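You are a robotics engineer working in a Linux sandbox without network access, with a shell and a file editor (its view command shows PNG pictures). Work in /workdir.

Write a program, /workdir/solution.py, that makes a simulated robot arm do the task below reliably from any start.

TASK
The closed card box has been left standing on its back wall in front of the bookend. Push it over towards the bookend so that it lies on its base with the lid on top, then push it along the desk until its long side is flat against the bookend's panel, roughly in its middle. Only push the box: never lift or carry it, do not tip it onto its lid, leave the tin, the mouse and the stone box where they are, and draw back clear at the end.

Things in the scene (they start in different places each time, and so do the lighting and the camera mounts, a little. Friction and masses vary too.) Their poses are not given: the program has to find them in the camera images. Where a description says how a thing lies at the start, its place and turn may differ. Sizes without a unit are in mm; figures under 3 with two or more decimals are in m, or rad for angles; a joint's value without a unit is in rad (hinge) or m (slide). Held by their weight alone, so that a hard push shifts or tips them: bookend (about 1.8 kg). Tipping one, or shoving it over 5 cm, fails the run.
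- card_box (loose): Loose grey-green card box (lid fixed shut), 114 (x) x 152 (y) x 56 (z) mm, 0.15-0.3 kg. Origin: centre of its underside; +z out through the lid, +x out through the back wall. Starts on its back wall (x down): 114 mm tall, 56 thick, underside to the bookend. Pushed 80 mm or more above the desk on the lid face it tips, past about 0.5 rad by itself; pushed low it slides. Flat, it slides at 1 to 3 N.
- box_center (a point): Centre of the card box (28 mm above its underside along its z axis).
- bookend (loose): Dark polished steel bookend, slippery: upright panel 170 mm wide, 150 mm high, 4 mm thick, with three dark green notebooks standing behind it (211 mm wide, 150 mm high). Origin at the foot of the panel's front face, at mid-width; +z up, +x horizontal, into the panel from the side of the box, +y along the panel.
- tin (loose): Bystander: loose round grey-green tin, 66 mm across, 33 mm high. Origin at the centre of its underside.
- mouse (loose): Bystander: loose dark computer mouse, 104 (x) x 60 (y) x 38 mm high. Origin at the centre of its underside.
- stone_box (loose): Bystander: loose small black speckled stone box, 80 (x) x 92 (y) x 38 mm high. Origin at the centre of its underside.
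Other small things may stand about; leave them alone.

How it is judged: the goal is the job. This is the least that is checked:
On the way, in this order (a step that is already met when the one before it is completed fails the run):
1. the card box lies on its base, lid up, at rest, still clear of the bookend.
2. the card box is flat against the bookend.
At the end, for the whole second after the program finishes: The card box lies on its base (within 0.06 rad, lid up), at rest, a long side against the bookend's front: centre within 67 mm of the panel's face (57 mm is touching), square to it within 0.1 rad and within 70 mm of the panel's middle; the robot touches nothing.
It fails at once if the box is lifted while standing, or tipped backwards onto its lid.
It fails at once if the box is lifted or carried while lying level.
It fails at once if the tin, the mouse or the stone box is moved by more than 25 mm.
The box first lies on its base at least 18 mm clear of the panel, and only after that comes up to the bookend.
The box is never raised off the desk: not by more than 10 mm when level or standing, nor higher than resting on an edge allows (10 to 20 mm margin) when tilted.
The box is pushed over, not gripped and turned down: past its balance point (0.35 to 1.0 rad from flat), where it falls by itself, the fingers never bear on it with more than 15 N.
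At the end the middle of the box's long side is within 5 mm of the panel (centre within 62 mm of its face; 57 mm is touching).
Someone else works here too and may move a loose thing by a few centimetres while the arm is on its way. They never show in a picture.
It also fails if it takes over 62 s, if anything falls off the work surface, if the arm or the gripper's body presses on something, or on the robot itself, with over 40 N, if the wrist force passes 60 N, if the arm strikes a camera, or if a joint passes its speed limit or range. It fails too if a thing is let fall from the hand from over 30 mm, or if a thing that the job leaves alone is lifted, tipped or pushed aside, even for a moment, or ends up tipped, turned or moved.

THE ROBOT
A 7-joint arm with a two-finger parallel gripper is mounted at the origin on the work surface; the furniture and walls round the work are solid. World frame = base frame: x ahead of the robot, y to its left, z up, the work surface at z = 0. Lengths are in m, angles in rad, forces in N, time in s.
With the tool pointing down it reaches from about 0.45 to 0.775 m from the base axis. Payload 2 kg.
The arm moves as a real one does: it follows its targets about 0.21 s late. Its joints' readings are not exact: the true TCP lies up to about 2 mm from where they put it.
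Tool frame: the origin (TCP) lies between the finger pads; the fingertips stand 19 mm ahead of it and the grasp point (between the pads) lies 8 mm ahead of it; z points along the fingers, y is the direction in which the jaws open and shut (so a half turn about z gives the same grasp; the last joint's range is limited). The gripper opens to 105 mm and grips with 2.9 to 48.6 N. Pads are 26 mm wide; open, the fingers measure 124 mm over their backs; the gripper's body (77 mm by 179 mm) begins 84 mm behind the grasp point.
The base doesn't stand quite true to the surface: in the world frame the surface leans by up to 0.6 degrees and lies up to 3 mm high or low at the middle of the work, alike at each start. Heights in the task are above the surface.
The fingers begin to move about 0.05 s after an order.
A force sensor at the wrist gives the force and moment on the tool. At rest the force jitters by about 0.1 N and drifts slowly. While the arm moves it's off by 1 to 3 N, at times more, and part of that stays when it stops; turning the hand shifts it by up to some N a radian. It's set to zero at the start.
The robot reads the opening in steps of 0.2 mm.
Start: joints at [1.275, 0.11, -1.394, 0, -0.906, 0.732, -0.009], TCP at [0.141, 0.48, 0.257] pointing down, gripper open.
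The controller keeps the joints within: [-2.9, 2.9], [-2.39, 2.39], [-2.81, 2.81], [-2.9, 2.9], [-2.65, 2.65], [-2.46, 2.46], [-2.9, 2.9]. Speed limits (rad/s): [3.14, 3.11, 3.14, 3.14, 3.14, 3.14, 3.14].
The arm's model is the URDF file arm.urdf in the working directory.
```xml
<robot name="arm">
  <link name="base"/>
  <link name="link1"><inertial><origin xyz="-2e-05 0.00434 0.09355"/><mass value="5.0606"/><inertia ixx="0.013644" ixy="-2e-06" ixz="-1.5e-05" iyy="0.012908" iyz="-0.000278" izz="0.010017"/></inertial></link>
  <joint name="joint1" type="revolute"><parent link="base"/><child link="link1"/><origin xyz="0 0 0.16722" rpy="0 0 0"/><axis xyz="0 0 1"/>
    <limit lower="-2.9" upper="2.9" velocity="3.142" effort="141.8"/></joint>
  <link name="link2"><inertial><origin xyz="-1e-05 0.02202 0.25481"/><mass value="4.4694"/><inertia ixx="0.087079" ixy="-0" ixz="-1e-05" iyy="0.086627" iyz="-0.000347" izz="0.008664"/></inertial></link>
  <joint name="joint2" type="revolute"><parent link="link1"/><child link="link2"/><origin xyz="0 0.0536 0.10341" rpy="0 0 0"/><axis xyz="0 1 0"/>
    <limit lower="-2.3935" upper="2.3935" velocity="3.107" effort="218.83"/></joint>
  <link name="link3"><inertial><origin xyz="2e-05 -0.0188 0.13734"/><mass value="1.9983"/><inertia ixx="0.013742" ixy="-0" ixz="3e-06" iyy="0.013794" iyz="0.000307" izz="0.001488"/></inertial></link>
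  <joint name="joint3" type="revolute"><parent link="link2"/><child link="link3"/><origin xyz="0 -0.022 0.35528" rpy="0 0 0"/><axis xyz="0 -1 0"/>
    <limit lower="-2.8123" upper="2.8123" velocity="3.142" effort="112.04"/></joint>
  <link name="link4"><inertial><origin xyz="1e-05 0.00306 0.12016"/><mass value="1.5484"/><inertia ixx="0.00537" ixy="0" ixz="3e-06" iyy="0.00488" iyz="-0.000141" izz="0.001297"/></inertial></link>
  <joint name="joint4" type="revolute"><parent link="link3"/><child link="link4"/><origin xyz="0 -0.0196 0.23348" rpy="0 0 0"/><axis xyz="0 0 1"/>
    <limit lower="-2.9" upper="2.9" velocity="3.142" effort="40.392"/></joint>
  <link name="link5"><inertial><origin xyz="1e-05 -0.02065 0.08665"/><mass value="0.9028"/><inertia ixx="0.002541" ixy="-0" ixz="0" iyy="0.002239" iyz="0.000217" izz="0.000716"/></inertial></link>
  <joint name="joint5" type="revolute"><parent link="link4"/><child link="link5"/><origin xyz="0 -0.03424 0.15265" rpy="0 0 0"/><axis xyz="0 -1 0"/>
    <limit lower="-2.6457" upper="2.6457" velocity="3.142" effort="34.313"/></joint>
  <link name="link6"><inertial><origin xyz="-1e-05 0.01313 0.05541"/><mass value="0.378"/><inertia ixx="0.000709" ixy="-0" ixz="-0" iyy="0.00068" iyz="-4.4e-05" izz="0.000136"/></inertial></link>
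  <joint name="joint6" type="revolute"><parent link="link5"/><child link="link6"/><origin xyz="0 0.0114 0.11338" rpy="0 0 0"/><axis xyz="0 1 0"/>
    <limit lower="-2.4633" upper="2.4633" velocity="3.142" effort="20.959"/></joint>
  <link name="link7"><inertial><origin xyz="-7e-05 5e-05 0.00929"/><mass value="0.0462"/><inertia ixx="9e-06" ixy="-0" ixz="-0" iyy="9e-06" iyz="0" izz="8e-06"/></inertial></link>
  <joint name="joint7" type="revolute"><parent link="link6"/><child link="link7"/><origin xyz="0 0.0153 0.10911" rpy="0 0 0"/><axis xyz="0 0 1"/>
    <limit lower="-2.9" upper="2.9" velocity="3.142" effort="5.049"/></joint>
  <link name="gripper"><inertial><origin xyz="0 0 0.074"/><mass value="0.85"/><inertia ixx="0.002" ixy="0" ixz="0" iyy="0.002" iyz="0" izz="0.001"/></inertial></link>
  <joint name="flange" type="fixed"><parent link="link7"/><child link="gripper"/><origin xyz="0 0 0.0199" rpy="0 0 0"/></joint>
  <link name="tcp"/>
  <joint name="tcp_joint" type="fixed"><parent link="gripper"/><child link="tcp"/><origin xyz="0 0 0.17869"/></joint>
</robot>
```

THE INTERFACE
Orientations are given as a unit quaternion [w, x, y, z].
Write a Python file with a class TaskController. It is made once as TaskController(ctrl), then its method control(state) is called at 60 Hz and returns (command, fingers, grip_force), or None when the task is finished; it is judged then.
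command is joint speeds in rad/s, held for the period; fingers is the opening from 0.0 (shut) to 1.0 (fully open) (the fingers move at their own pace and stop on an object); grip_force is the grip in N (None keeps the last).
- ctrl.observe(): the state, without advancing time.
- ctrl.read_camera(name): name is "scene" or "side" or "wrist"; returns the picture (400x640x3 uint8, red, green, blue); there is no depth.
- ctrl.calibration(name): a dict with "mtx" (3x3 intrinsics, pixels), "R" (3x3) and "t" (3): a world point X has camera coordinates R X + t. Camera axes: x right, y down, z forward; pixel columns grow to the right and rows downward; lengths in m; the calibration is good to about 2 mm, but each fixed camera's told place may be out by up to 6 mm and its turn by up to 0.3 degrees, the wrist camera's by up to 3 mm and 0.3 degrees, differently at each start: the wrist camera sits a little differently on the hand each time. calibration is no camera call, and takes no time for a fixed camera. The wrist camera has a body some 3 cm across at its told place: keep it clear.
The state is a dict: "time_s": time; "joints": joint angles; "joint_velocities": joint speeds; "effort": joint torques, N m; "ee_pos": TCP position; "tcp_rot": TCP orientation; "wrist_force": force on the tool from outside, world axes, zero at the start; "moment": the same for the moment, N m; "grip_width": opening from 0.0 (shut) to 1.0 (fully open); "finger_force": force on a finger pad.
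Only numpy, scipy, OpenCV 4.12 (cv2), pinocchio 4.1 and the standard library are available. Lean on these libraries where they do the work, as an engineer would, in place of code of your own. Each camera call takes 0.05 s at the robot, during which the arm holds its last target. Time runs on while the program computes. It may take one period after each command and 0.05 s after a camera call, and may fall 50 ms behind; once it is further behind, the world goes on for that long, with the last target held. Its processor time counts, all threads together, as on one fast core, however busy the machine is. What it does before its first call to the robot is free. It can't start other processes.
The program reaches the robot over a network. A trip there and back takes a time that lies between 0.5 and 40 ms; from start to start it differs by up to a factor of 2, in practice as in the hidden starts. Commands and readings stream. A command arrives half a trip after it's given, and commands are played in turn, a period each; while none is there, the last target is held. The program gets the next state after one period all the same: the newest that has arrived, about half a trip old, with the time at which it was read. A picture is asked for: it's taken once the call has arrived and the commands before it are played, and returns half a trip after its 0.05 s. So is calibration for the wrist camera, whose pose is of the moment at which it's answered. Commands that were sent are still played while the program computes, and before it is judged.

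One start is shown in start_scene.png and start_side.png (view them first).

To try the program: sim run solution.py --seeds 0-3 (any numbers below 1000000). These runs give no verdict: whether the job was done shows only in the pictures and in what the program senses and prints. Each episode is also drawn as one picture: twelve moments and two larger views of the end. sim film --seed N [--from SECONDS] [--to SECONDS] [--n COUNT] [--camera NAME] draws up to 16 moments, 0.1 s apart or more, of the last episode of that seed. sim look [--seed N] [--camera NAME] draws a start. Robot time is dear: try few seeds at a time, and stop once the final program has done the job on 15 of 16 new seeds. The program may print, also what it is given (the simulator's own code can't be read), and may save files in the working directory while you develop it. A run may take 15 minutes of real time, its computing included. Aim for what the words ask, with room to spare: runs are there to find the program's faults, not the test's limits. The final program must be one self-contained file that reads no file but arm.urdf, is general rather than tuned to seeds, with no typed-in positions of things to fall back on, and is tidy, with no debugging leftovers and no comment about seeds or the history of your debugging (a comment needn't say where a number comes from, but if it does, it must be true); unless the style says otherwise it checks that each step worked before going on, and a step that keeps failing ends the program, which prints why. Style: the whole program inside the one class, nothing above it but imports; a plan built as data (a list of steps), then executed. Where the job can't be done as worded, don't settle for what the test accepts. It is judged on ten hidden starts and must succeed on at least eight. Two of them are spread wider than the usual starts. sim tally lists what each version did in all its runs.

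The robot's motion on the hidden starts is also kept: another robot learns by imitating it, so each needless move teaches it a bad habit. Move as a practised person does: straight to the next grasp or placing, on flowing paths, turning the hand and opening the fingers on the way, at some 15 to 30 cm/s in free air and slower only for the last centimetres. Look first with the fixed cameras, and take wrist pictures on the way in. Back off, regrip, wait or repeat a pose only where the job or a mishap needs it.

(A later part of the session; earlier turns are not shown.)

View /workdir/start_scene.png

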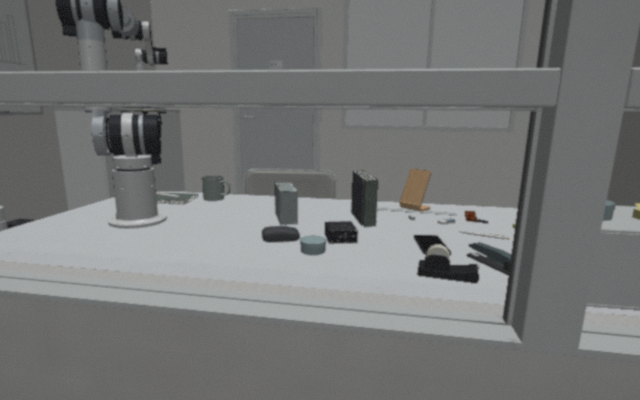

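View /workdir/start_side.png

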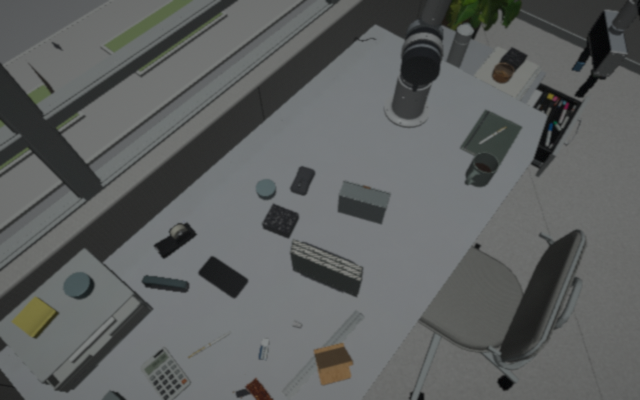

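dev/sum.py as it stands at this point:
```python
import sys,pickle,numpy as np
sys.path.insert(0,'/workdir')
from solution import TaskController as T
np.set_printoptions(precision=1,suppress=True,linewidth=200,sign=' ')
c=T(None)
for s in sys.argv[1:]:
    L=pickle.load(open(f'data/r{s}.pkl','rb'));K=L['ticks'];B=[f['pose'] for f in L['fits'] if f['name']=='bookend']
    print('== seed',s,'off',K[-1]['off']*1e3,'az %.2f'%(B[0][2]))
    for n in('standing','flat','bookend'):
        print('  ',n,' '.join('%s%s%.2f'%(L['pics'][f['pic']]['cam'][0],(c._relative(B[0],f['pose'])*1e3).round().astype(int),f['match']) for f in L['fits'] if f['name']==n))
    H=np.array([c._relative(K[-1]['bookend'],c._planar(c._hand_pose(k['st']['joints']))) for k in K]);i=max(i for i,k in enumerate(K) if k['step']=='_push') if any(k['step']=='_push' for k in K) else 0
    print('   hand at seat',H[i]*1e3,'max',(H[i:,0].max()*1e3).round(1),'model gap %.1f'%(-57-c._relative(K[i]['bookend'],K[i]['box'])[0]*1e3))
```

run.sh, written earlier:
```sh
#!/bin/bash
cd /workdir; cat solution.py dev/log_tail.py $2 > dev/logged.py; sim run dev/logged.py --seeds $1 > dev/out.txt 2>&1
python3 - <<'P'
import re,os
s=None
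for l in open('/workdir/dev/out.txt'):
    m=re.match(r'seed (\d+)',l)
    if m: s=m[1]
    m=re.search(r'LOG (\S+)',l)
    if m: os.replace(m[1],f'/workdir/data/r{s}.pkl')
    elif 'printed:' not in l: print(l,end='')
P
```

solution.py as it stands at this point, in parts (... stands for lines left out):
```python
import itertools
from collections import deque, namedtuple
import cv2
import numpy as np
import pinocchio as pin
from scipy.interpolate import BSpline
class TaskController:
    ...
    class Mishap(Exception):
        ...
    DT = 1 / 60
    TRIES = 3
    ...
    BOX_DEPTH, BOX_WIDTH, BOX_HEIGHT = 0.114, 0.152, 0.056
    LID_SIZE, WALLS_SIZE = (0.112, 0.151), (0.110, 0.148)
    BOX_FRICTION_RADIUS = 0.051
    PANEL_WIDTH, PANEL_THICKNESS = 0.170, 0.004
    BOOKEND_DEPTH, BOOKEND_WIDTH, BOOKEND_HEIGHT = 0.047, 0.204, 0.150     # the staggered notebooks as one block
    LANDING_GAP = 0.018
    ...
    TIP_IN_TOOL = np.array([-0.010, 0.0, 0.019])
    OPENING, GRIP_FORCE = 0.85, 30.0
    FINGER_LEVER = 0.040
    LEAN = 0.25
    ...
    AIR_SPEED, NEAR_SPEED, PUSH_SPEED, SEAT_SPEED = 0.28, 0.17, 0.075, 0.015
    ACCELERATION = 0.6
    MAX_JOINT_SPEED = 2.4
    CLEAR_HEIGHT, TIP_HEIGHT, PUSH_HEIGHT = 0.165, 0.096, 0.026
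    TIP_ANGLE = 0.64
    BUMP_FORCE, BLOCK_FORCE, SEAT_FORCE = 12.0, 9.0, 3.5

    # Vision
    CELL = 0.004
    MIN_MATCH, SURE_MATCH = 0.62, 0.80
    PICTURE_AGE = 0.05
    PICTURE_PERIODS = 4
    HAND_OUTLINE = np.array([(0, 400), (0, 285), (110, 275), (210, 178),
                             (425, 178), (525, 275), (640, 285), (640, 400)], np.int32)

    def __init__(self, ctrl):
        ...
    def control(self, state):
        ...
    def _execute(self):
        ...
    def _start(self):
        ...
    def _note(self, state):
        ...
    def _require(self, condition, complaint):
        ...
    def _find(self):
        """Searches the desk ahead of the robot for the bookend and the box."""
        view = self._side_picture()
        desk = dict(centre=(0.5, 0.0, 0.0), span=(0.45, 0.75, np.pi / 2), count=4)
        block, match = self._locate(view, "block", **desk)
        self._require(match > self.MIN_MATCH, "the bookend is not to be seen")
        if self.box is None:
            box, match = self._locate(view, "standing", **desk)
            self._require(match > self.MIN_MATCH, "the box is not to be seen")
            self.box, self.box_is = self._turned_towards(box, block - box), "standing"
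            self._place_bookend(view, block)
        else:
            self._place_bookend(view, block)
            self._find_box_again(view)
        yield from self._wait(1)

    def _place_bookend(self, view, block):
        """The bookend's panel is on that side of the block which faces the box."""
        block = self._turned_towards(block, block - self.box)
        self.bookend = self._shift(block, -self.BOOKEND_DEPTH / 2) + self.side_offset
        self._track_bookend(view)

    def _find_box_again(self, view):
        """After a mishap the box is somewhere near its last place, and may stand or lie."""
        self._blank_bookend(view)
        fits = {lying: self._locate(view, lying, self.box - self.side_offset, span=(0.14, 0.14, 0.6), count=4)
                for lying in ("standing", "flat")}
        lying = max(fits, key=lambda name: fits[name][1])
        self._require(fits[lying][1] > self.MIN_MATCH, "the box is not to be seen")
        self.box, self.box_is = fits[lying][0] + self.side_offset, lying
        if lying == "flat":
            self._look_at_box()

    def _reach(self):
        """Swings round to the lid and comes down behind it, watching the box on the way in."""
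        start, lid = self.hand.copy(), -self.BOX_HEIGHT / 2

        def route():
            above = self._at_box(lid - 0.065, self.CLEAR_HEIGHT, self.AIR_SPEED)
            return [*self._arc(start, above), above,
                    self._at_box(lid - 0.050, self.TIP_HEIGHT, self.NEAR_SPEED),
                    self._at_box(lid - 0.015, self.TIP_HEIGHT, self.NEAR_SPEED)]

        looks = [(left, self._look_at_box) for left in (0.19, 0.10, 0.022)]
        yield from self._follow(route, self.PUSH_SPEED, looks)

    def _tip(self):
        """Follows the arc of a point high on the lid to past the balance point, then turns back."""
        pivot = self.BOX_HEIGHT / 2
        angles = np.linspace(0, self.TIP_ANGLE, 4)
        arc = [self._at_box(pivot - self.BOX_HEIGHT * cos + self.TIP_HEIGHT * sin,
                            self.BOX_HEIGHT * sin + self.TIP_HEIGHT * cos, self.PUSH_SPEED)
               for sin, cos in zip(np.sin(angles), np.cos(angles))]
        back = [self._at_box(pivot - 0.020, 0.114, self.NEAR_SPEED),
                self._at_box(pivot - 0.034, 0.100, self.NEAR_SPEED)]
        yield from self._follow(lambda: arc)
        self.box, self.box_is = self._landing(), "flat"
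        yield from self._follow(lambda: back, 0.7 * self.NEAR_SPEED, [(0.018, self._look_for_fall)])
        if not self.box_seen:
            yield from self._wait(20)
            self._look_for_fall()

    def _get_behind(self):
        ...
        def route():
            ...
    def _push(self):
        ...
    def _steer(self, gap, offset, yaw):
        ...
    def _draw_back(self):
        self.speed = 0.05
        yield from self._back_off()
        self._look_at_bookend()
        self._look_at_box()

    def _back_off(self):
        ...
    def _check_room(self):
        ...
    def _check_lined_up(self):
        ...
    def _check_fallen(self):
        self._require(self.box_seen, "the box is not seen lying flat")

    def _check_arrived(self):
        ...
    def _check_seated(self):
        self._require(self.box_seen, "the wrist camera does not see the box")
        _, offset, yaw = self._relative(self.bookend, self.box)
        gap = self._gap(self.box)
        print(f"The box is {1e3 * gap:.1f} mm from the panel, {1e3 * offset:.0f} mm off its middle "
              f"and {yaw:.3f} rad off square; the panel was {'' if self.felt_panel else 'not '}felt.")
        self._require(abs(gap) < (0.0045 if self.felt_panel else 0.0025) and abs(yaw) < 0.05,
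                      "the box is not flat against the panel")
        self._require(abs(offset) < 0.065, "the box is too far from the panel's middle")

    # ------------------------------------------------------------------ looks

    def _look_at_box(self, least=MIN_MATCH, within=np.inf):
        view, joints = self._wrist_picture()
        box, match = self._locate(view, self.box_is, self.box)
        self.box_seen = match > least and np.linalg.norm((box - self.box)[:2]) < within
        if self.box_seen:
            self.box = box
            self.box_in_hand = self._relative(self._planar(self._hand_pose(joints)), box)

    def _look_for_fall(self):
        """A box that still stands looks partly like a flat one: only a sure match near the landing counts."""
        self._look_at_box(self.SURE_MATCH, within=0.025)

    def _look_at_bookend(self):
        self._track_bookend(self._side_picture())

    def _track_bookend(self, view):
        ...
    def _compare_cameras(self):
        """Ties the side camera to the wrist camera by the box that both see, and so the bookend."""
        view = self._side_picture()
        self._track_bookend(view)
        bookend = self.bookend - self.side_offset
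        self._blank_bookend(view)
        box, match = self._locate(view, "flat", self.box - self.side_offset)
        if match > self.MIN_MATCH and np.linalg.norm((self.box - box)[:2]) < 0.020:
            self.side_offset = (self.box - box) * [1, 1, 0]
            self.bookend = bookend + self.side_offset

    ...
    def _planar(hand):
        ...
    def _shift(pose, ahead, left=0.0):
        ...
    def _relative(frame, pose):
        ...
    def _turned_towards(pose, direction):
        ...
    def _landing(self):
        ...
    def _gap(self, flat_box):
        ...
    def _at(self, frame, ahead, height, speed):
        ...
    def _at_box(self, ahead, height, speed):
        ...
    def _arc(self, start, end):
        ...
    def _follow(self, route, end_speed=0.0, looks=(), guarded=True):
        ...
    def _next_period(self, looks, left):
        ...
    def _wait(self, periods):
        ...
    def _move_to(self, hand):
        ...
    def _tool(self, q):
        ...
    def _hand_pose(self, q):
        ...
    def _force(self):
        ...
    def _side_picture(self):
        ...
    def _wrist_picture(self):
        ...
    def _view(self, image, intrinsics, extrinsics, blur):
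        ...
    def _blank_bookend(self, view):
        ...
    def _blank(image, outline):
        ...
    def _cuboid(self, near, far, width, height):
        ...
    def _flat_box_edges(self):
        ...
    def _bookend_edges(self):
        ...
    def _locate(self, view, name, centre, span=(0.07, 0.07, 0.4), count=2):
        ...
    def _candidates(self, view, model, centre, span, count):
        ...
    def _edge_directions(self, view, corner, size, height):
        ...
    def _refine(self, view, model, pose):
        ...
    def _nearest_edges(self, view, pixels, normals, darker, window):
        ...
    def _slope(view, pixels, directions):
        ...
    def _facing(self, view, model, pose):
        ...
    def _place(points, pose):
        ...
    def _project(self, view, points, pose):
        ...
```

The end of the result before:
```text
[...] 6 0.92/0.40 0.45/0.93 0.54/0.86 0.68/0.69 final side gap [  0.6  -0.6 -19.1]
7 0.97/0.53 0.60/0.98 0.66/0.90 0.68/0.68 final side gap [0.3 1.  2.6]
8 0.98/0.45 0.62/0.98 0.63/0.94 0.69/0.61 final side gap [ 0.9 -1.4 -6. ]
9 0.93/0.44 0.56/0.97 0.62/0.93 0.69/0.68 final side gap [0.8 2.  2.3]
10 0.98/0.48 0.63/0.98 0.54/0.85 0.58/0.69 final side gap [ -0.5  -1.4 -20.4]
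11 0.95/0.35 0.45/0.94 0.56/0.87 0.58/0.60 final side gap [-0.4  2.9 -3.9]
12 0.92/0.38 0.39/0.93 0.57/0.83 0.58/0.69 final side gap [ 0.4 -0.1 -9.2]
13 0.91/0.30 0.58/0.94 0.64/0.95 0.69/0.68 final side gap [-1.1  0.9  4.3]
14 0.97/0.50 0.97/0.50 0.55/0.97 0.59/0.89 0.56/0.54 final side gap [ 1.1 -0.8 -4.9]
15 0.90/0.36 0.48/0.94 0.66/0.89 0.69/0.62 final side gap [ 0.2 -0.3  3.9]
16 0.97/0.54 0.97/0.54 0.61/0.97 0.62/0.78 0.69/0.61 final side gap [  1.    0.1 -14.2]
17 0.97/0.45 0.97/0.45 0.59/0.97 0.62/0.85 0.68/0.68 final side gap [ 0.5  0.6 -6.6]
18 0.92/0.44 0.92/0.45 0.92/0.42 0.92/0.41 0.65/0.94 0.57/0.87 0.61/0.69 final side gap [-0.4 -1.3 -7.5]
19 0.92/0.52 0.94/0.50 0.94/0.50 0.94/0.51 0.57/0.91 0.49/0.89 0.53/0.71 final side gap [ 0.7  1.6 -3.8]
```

```bash
cd /workdir; python3 - <<'E'
s=open('solution.py').read()
def rep(a,b):
    global s
    assert s.count(a)==1,a
    s=s.replace(a,b)
a=s.index('    def _find_box_again');b=s.index('    def _reach(self):')
s=s[:a]+'''    def _find_box_again(self, view):
        """After a mishap the box is near its last place; until it is seen to fall, it may stand or lie."""
        span = (0.14, 0.14, 0.6)
        if self.box_is == "standing":
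            self._blank_bookend(view)
            fits = {lying: self._locate(view, lying, self.box - self.side_offset, span, count=4)
                    for lying in ("standing", "flat")}
            lying = max(fits, key=lambda name: fits[name][1])
            self._require(fits[lying][1] > self.MIN_MATCH, "the box is not to be seen")
            self.box, self.box_is = fits[lying][0] + self.side_offset, lying
        if self.box_is == "flat":
            box, match = self._locate(self._wrist_picture()[0], "flat", self.box, span, count=4)
            self._require(match > self.MIN_MATCH, "the box is not to be seen")
            self.box = box

'''+s[b:]
rep('''        self.box, self.box_is = self._landing(), "flat"
''','')
rep('''        """A box that still stands looks partly like a flat one: only a sure match near the landing counts."""
        self._look_at_box(self.SURE_MATCH, within=0.025)
''','''        """A box that still stands looks partly like a flat one: only a sure match near the landing counts."""
        landing = self._landing()
        box, match = self._locate(self._wrist_picture()[0], "flat", landing)
        if match > self.SURE_MATCH and np.linalg.norm((box - landing)[:2]) < 0.025:
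            self.box, self.box_is = box, "flat"
''')
rep("def _look_at_box(self, least=MIN_MATCH, within=np.inf):","def _look_at_box(self):")
rep("match > least and np.linalg.norm((box - self.box)[:2]) < within","match > self.MIN_MATCH")
rep('''        if not self.box_seen:
            yield from self._wait(20)''','''        if self.box_is != "flat":
            yield from self._wait(20)''')
rep('''self._require(self.box_seen, "the box is not seen lying flat")''','''self._require(self.box_is == "flat", "the box is not seen lying flat")''')
rep("MIN_MATCH, SURE_MATCH = 0.62, 0.80","HALF_HIDDEN_MATCH, MIN_MATCH, SURE_MATCH = 0.50, 0.62, 0.80")
rep("if match > self.MIN_MATCH and np.linalg.norm((self.box - box)","if match > self.HALF_HIDDEN_MATCH and np.linalg.norm((self.box - box)")
rep('''        self._look_at_bookend()
        self._look_at_box()
''','''        self._look_at_box()
        self._compare_cameras()
''')
rep("(0.0045 if self.felt_panel else 0.0025)","(0.004 if self.felt_panel else 0.002)")
open('solution.py','w').write(s)
E
dev/run.sh 18-19 dev/inj_short.py;  python3 dev/sum.py 18 19; awk 'length>120{print FILENAME": "FNR}' solution.py; sim film --seed 19 --from 3 --to 11 --n 16
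```

```text
seed 18: ran (12.82 s, 0.19 s of it while the program computed)
  peaks (forces smoothed over 0.04 s; joint_speed as a share of its limit): {'wrist_N': 13.55, 'joint_speed': 0.22}
    Step 'tip the box over' did not work: the box is not seen lying flat.
    The box is 0.5 mm from the panel, -0 mm off its middle and 0.003 rad off square; the panel was felt.
    Done: the box lies lid up against the bookend.
seed 19: ran (13.18 s, 0.19 s of it while the program computed)
  peaks (forces smoothed over 0.04 s; joint_speed as a share of its limit): {'wrist_N': 10.49, 'joint_speed': 0.22}
    Step 'tip the box over' did not work: the box is not seen lying flat.
    The box is -0.4 mm from the panel, 1 mm off its middle and -0.001 rad off square; the panel was felt.
    Done: the box lies lid up against the bookend.
seed 18 drawn, picture: /workdir/pics/film_39_18.png
seed 19 drawn, picture: /workdir/pics/film_39_19.png
2 run
== seed 18 off [ 1.1 -1.1  0. ] az -0.79
   standing s[-234   -2   56]0.92 w[-230   -4   41]0.94 w[-231   -4   48]0.97 w[-232   -3   53]0.97 s[-234   -2   48]0.92 w[-232   -3   54]0.69 w[-233   -3   53]0.69 w[-232   -3   52]0.97
   flat w[-218  -25   54]0.65 w[-221   21   49]0.66 s[-263   -5   82]0.41 w[-147    1   54]0.91 s[-151    2   42]0.94 w[-148    1   50]0.98 w[-91  -3   2]0.74 w[-56   0   4]0.99 s[-58   0  -5]0.70
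   bookend s[ 0  0  0]0.82 s[ 0  0  0]0.82 s[ 0  0  1]0.82 s[ 0  0  1]0.82 s[ 0  0  1]0.81
   hand at seat [-112.7    0.7   -0.2] max -112.4 model gap -1.9
== seed 19 off [-3.8  5.1  0. ] az -0.81
   standing s[-253    6   27]0.93 w[-258    5    8]0.93 w[-258    5   24]0.97 w[-258    7   29]0.98 s[-252    6   25]0.94 w[-259    7   22]0.69 w[-260    7   22]0.69 w[-259    7   27]0.97
   flat w[-244  -15   27]0.67 w[-244  -16   27]0.67 s[-257    8   62]0.49 w[-176    9   22]0.90 s[-168    9   23]0.87 w[-175    9   25]0.98 w[-113    3   -3]0.90 w[-63   1  -2]0.99 s[-57   1  -8]0.71
   bookend s[ 0  0  0]0.82 s[ 0  0  2]0.82 s[ 0  0  1]0.81 s[ 0  0 -1]0.81 s[ 0  0 -1]0.80
   hand at seat [-113.8    0.9    0.3] max -113.6 model gap -3.8
picture: /workdir/pics/part_1_19.png
```

View /workdir/pics/part_1_19.png

```bash
cd /workdir; sed -n 1,375p solution.py
```

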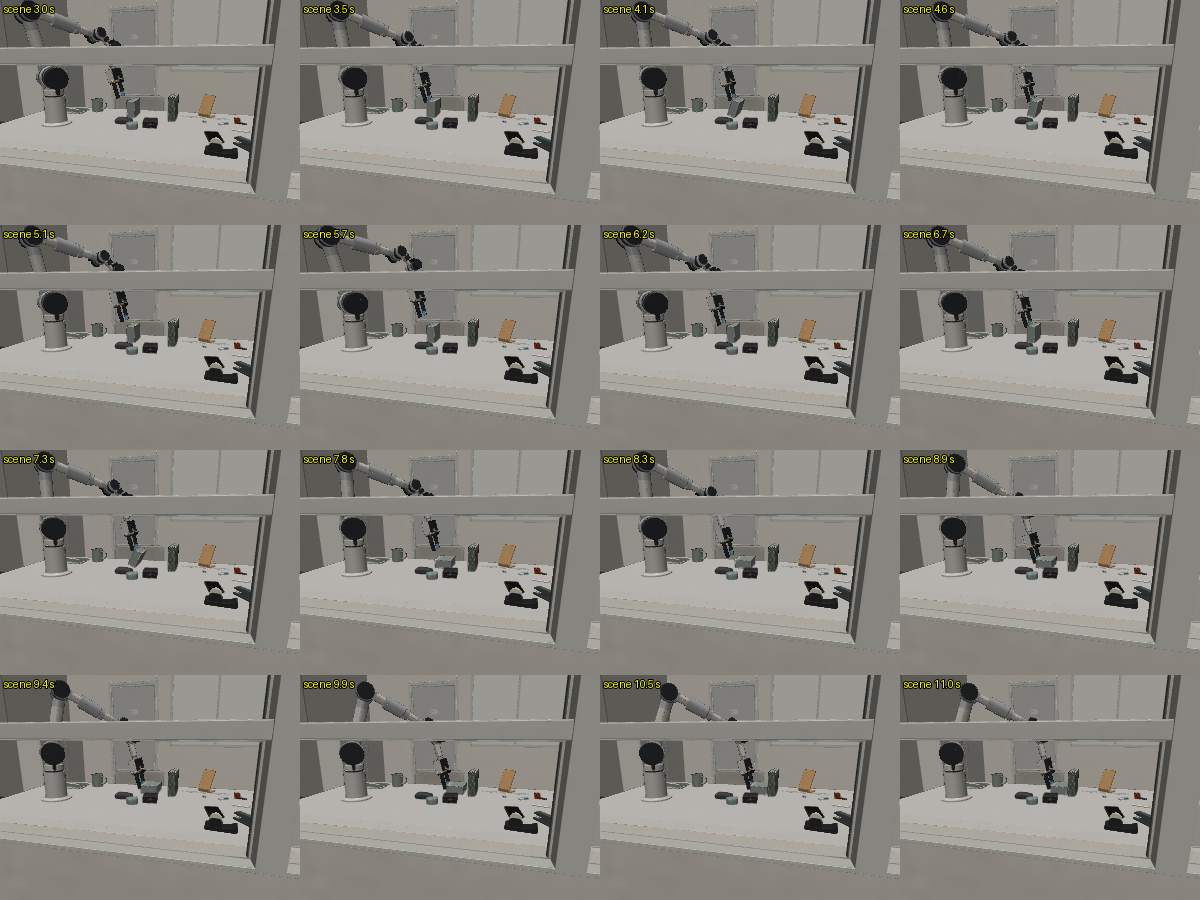

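```text
import itertools
from collections import deque, namedtuple

import cv2
import numpy as np
import pinocchio as pin
from scipy.interpolate import BSpline


class TaskController:
    """Tips the standing card box onto its base and pushes it against the bookend.

    Both pushes are made with the two spread fingertips, which hold the box square to the hand.
    The box and the bookend are found by fitting their edges to the pictures.

    A thing's pose is (x, y, yaw), with yaw along the push: the box's is taken at its centre,
    the bookend's at the foot of its panel. The hand's pose is (x, y, z, yaw, lean), taken
    midway between the fingertips' leading edges. Actions are generators of joint speeds.
    """

    Step = namedtuple("Step", "name box_is action check")
    Model = namedtuple("Model", "points tangents normals")
    View = namedtuple("View", "image projection eye")

    class Mishap(Exception):
        """A step did not work; the message says why."""

    DT = 1 / 60
    TRIES = 3

    # Things
    BOX_DEPTH, BOX_WIDTH, BOX_HEIGHT = 0.114, 0.152, 0.056
    LID_SIZE, WALLS_SIZE = (0.112, 0.151), (0.110, 0.148)
    BOX_FRICTION_RADIUS = 0.051
    PANEL_WIDTH, PANEL_THICKNESS = 0.170, 0.004
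    BOOKEND_DEPTH, BOOKEND_WIDTH, BOOKEND_HEIGHT = 0.047, 0.204, 0.150     # the staggered notebooks as one block
    LANDING_GAP = 0.018

    # Hand
    TIP_IN_TOOL = np.array([-0.010, 0.0, 0.019])
    OPENING, GRIP_FORCE = 0.85, 30.0
    FINGER_LEVER = 0.040
    LEAN = 0.25

    # Motion
    AIR_SPEED, NEAR_SPEED, PUSH_SPEED, SEAT_SPEED = 0.28, 0.17, 0.075, 0.015
    ACCELERATION = 0.6
    MAX_JOINT_SPEED = 2.4
    CLEAR_HEIGHT, TIP_HEIGHT, PUSH_HEIGHT = 0.165, 0.096, 0.026
    TIP_ANGLE = 0.64
    BUMP_FORCE, BLOCK_FORCE, SEAT_FORCE = 12.0, 9.0, 3.5

    # Vision
    CELL = 0.004
    HALF_HIDDEN_MATCH, MIN_MATCH, SURE_MATCH = 0.50, 0.62, 0.80
    PICTURE_AGE = 0.05
    PICTURE_PERIODS = 4
    HAND_OUTLINE = np.array([(0, 400), (0, 285), (110, 275), (210, 178),
                             (425, 178), (525, 275), (640, 285), (640, 400)], np.int32)

    def __init__(self, ctrl):
        cv2.setNumThreads(1)
        self.ctrl = ctrl
        self.arm = pin.buildModelFromUrdf("arm.urdf")
        self.arm_data = self.arm.createData()
        self.tcp = self.arm.getFrameId("tcp")

        self.models = {
            "standing": self._cuboid(-self.BOX_HEIGHT / 2, self.BOX_HEIGHT / 2, self.WALLS_SIZE[1], self.LID_SIZE[0]),
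            "flat": self._flat_box_edges(),
            "block": self._cuboid(-self.BOOKEND_DEPTH / 2, self.BOOKEND_DEPTH / 2,
                                  self.BOOKEND_WIDTH, self.BOOKEND_HEIGHT),
            "bookend": self._bookend_edges(),
        }

        self.state = None
        self.history = deque(maxlen=60)     # rows of time, joints, wrist force
        self.q = self.hand = None           # the arm's target, as joints and as a hand pose
        self.posture = self.wrist_mount = None
        self.speed = 0.0
        self.lead = 0                       # periods by which the target runs ahead of its schedule
        self.box = self.box_is = self.bookend = None
        self.box_in_hand = None
        self.box_seen = False
        self.side_offset = np.zeros(3)      # wrist camera's estimate of a pose less the side camera's
        self.felt_panel = False

        self.plan = [
            self.Step("find box and bookend", None, self._find, self._check_room),
            self.Step("reach behind the lid", "standing", self._reach, self._check_lined_up),
            self.Step("tip the box over", "standing", self._tip, self._check_fallen),
            self.Step("get behind the box", "flat", self._get_behind, self._check_lined_up),
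            self.Step("push it to the panel", "flat", self._push, self._check_arrived),
            self.Step("draw back", "flat", self._draw_back, self._check_seated),
        ]
        self.program = self._execute()

    def control(self, state):
        self._note(state)
        command = next(self.program, None)
        return None if command is None else (command, self.OPENING, self.GRIP_FORCE)

    # ------------------------------------------------------------------ running the plan

    def _execute(self):
        """Runs the steps that suit how the box lies; after a mishap, backs off and starts over."""
        self._start()
        failures = {step.name: 0 for step in self.plan}
        while True:
            try:
                for step in self.plan:
                    if step.box_is in (None, self.box_is):
                        yield from step.action()
                        step.check()
                print("Done: the box lies lid up against the bookend.")
                return
            except self.Mishap as mishap:
                failures[step.name] += 1
                print(f"Step '{step.name}' did not work: {mishap}.")
            yield from self._back_off()
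            if failures[step.name] >= self.TRIES:
                print(f"Giving up: step '{step.name}' failed {self.TRIES} times.")
                return

    def _start(self):
        self.q = np.array(self.state["joints"], float)
        self.posture = self.q.copy()
        self.hand = self._hand_pose(self.q)
        told = self.ctrl.calibration("wrist")
        world_to_camera = pin.SE3(np.array(told["R"]), np.array(told["t"]))
        self.wrist_mount = np.array(told["mtx"]), world_to_camera * self._tool(self.q)

    def _note(self, state):
        self.state = state
        if not self.history or state["time_s"] > self.history[-1][0]:
            self.history.append(np.r_[state["time_s"], state["joints"], state["wrist_force"]])

    def _require(self, condition, complaint):
        if not condition:
            raise self.Mishap(complaint)

    # ------------------------------------------------------------------ actions

    def _find(self):
        """Searches the desk ahead of the robot for the bookend and the box."""
        view = self._side_picture()
        desk = dict(centre=(0.5, 0.0, 0.0), span=(0.45, 0.75, np.pi / 2), count=4)
        block, match = self._locate(view, "block", **desk)
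        self._require(match > self.MIN_MATCH, "the bookend is not to be seen")
        if self.box is None:
            box, match = self._locate(view, "standing", **desk)
            self._require(match > self.MIN_MATCH, "the box is not to be seen")
            self.box, self.box_is = self._turned_towards(box, block - box), "standing"
            self._place_bookend(view, block)
        else:
            self._place_bookend(view, block)
            self._find_box_again(view)
        yield from self._wait(1)

    def _place_bookend(self, view, block):
        """The bookend's panel is on that side of the block which faces the box."""
        block = self._turned_towards(block, block - self.box)
        self.bookend = self._shift(block, -self.BOOKEND_DEPTH / 2) + self.side_offset
        self._track_bookend(view)

    def _find_box_again(self, view):
        """After a mishap the box is near its last place; until it is seen to fall, it may stand or lie."""
        span = (0.14, 0.14, 0.6)
        if self.box_is == "standing":
            self._blank_bookend(view)
            fits = {lying: self._locate(view, lying, self.box - self.side_offset, span, count=4)
                    for lying in ("standing", "flat")}
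            lying = max(fits, key=lambda name: fits[name][1])
            self._require(fits[lying][1] > self.MIN_MATCH, "the box is not to be seen")
            self.box, self.box_is = fits[lying][0] + self.side_offset, lying
        if self.box_is == "flat":
            box, match = self._locate(self._wrist_picture()[0], "flat", self.box, span, count=4)
            self._require(match > self.MIN_MATCH, "the box is not to be seen")
            self.box = box

    def _reach(self):
        """Swings round to the lid and comes down behind it, watching the box on the way in."""
        start, lid = self.hand.copy(), -self.BOX_HEIGHT / 2

        def route():
            above = self._at_box(lid - 0.065, self.CLEAR_HEIGHT, self.AIR_SPEED)
            return [*self._arc(start, above), above,
                    self._at_box(lid - 0.050, self.TIP_HEIGHT, self.NEAR_SPEED),
                    self._at_box(lid - 0.015, self.TIP_HEIGHT, self.NEAR_SPEED)]

        looks = [(left, self._look_at_box) for left in (0.19, 0.10, 0.022)]
        yield from self._follow(route, self.PUSH_SPEED, looks)

    def _tip(self):
        """Follows the arc of a point high on the lid to past the balance point, then turns back."""
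        pivot = self.BOX_HEIGHT / 2
        angles = np.linspace(0, self.TIP_ANGLE, 4)
        arc = [self._at_box(pivot - self.BOX_HEIGHT * cos + self.TIP_HEIGHT * sin,
                            self.BOX_HEIGHT * sin + self.TIP_HEIGHT * cos, self.PUSH_SPEED)
               for sin, cos in zip(np.sin(angles), np.cos(angles))]
        back = [self._at_box(pivot - 0.020, 0.114, self.NEAR_SPEED),
                self._at_box(pivot - 0.034, 0.100, self.NEAR_SPEED)]
        yield from self._follow(lambda: arc)
        yield from self._follow(lambda: back, 0.7 * self.NEAR_SPEED, [(0.018, self._look_for_fall)])
        if self.box_is != "flat":
            yield from self._wait(20)
            self._look_for_fall()

    def _get_behind(self):
        """Comes down behind the flat box; if that is already at the panel, square to the panel."""
        wall = -self.BOX_DEPTH / 2

        def route():
            frame = self.box.copy()
            if self._gap(self.box) < 0.02:
                frame[2] = self.bookend[2]
            return [self._at(frame, wall - 0.045, 0.085, self.NEAR_SPEED),
                    self._at(frame, wall - 0.040, self.PUSH_HEIGHT, self.NEAR_SPEED),
                    self._at(frame, wall - 0.010, self.PUSH_HEIGHT, self.NEAR_SPEED)]

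        looks = [(0.070, self._compare_cameras), (0.022, self._look_at_box)]
        yield from self._follow(route, self.PUSH_SPEED, looks)

    def _push(self):
        """Steers the box to the panel's middle and slows for the last bit, until the panel is felt."""
        half = self.BOX_DEPTH / 2
        start = self._relative(self._planar(self.hand), self.box)
        free_run, aside = start[0] - half, start[1]
        looks = [(0.060, self._look_at_bookend), (0.038, self._look_at_box)]
        looks = [look for look in looks if look[0] < self._gap(self.box)]
        steering, forces = np.zeros(2), deque(maxlen=24)
        self.box_in_hand, self.felt_panel = None, False
        while True:
            period = self._next_period(looks, self._gap(self.box))
            if self.box_in_hand is not None and free_run < 0:
                _, aside, turn = self.box_in_hand
                self._require(abs(aside) < 0.025 and abs(turn) < 0.15, "the box has slipped off the fingers")
            box = self._shift(self._planar(self.hand), half, aside)
            if free_run < 0:
                self.box = box
            gap = self._gap(box)

            forces.append(-self._force()[:2] @ [np.cos(box[2]), np.sin(box[2])])
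            resistance = forces[-1] - np.median(forces)
            arriving = self._gap(self._shift(self._planar(self._hand_pose(self.state["joints"])), half)) < 0.006
            self.felt_panel = resistance > (self.SEAT_FORCE if arriving else self.BLOCK_FORCE)
            if self.felt_panel or gap < -0.014:
                return

            if free_run < 0:
                steering += 0.35 * (self._steer(gap, *self._relative(self.bookend, box)[1:]) - steering)
            slip, bend = steering
            allowed = np.sqrt(self.SEAT_SPEED ** 2 + 0.4 * max(gap - 0.005, 0))
            self.speed = min(self.speed + self.ACCELERATION * period, self.PUSH_SPEED, allowed)
            ahead = self.speed * period / np.hypot(1, slip)
            free_run -= ahead
            x, y, yaw = self._shift(self._shift(box, ahead, slip * ahead) + [0, 0, bend * ahead], -half, -aside)
            yield self._move_to(np.array([x, y, self.PUSH_HEIGHT, yaw, self.LEAN]))

    def _steer(self, gap, offset, yaw):
        """The box's sideways slip and turn per metre pushed, such that both fingers stay on it."""
        run = gap - 0.008
        bearing = np.arctan2(-offset, max(run - 0.008, 0.012))
        most = np.clip(6.0 * (run - 0.014), 0.0, 0.3)
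        heading = np.clip(bearing - np.clip(bearing, -0.3, 0.3), -most, most)
        bend = np.clip((heading - yaw) / 0.009, -12.0, 12.0)
        turning = bend * self.BOX_FRICTION_RADIUS ** 2
        low, high = (np.array([-1, 1]) * self.FINGER_LEVER - turning) / (self.BOX_DEPTH / 2)
        slip = np.clip(np.tan(np.clip(bearing - yaw, -0.42, 0.42)), low, high)
        return np.array([slip * np.clip(run / 0.008 + 0.5, 0, 1), bend])

    def _draw_back(self):
        self.speed = 0.05
        yield from self._back_off()
        self._look_at_box()
        self._compare_cameras()

    def _back_off(self):
        """Leaves the box straight backwards and rises to where the wrist camera sees all of it."""
        if self.hand[2] < self.CLEAR_HEIGHT - 0.01:
            here, height = self._planar(self.hand), self.hand[2]
            route = [self._at(here, -0.035, height, self.AIR_SPEED),
                     self._at(here, -0.060, self.CLEAR_HEIGHT, self.AIR_SPEED)]
            self.speed = min(self.speed, 0.05)
            yield from self._follow(lambda: route, guarded=False)
        yield from self._wait(8)

    # ------------------------------------------------------------------ checks

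    def _check_room(self):
        box = self._landing() if self.box_is == "standing" else self.box
        _, offset, yaw = self._relative(self.bookend, box)
        self._require(abs(yaw) < 0.8 and abs(offset) < 0.15, "the box is not in front of the bookend")
        if self.box_is == "standing":
            corner = self.BOX_WIDTH / 2 * abs(np.sin(yaw))
            self._require(self._gap(box) > max(self.LANDING_GAP, corner),
                          "there is no room for the box to fall clear of the panel")

    def _check_lined_up(self):
        self._require(self.box_seen, "the wrist camera does not see the box")
        ahead, aside, turn = self._relative(self._planar(self.hand), self.box)
        room = ahead - (self.BOX_HEIGHT if self.box_is == "standing" else self.BOX_DEPTH) / 2
        self._require(room > -0.004 and abs(aside) < 0.018 and abs(turn) < 0.25, "the box has been moved")
        self._check_room()

    def _check_fallen(self):
        self._require(self.box_is == "flat", "the box is not seen lying flat")

    def _check_arrived(self):
        self._require(self._gap(self.box) < 0.010, "the box is held up short of the panel")

    def _check_seated(self):
        self._require(self.box_seen, "the wrist camera does not see the box")
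        _, offset, yaw = self._relative(self.bookend, self.box)
        gap = self._gap(self.box)
        print(f"The box is {1e3 * gap:.1f} mm from the panel, {1e3 * offset:.0f} mm off its middle "
              f"and {yaw:.3f} rad off square; the panel was {'' if self.felt_panel else 'not '}felt.")
        self._require(abs(gap) < (0.004 if self.felt_panel else 0.002) and abs(yaw) < 0.05,
                      "the box is not flat against the panel")
        self._require(abs(offset) < 0.065, "the box is too far from the panel's middle")

    # ------------------------------------------------------------------ looks

    def _look_at_box(self):
        view, joints = self._wrist_picture()
        box, match = self._locate(view, self.box_is, self.box)
        self.box_seen = match > self.MIN_MATCH
        if self.box_seen:
            self.box = box
            self.box_in_hand = self._relative(self._planar(self._hand_pose(joints)), box)

    def _look_for_fall(self):
        """A box that still stands looks partly like a flat one: only a sure match near the landing counts."""
        landing = self._landing()
        box, match = self._locate(self._wrist_picture()[0], "flat", landing)
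        if match > self.SURE_MATCH and np.linalg.norm((box - landing)[:2]) < 0.025:
            self.box, self.box_is = box, "flat"

    def _look_at_bookend(self):
        self._track_bookend(self._side_picture())

    def _track_bookend(self, view):
        bookend, match = self._locate(view, "bookend", self.bookend - self.side_offset)
        if match > self.MIN_MATCH:
            self.bookend = bookend + self.side_offset

    def _compare_cameras(self):
        """Ties the side camera to the wrist camera by the box that both see, and so the bookend."""
        view = self._side_picture()
        self._track_bookend(view)
        bookend = self.bookend - self.side_offset
        self._blank_bookend(view)
        box, match = self._locate(view, "flat", self.box - self.side_offset)
        if match > self.HALF_HIDDEN_MATCH and np.linalg.norm((self.box - box)[:2]) < 0.020:
            self.side_offset = (self.box - box) * [1, 1, 0]
            self.bookend = bookend + self.side_offset

    # ------------------------------------------------------------------ planar geometry

    @staticmethod
    def _planar(hand):
        return hand[[0, 1, 3]]

    @staticmethod
    def _shift(pose, ahead, left=0.0):
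        cos, sin = np.cos(pose[2]), np.sin(pose[2])
        return pose + np.array([cos * ahead - sin * left, sin * ahead + cos * left, 0.0])

    @staticmethod
    def _relative(frame, pose):
        cos, sin = np.cos(frame[2]), np.sin(frame[2])
        x, y, yaw = pose - frame
        return np.array([cos * x + sin * y, cos * y - sin * x, yaw])

    @staticmethod
```

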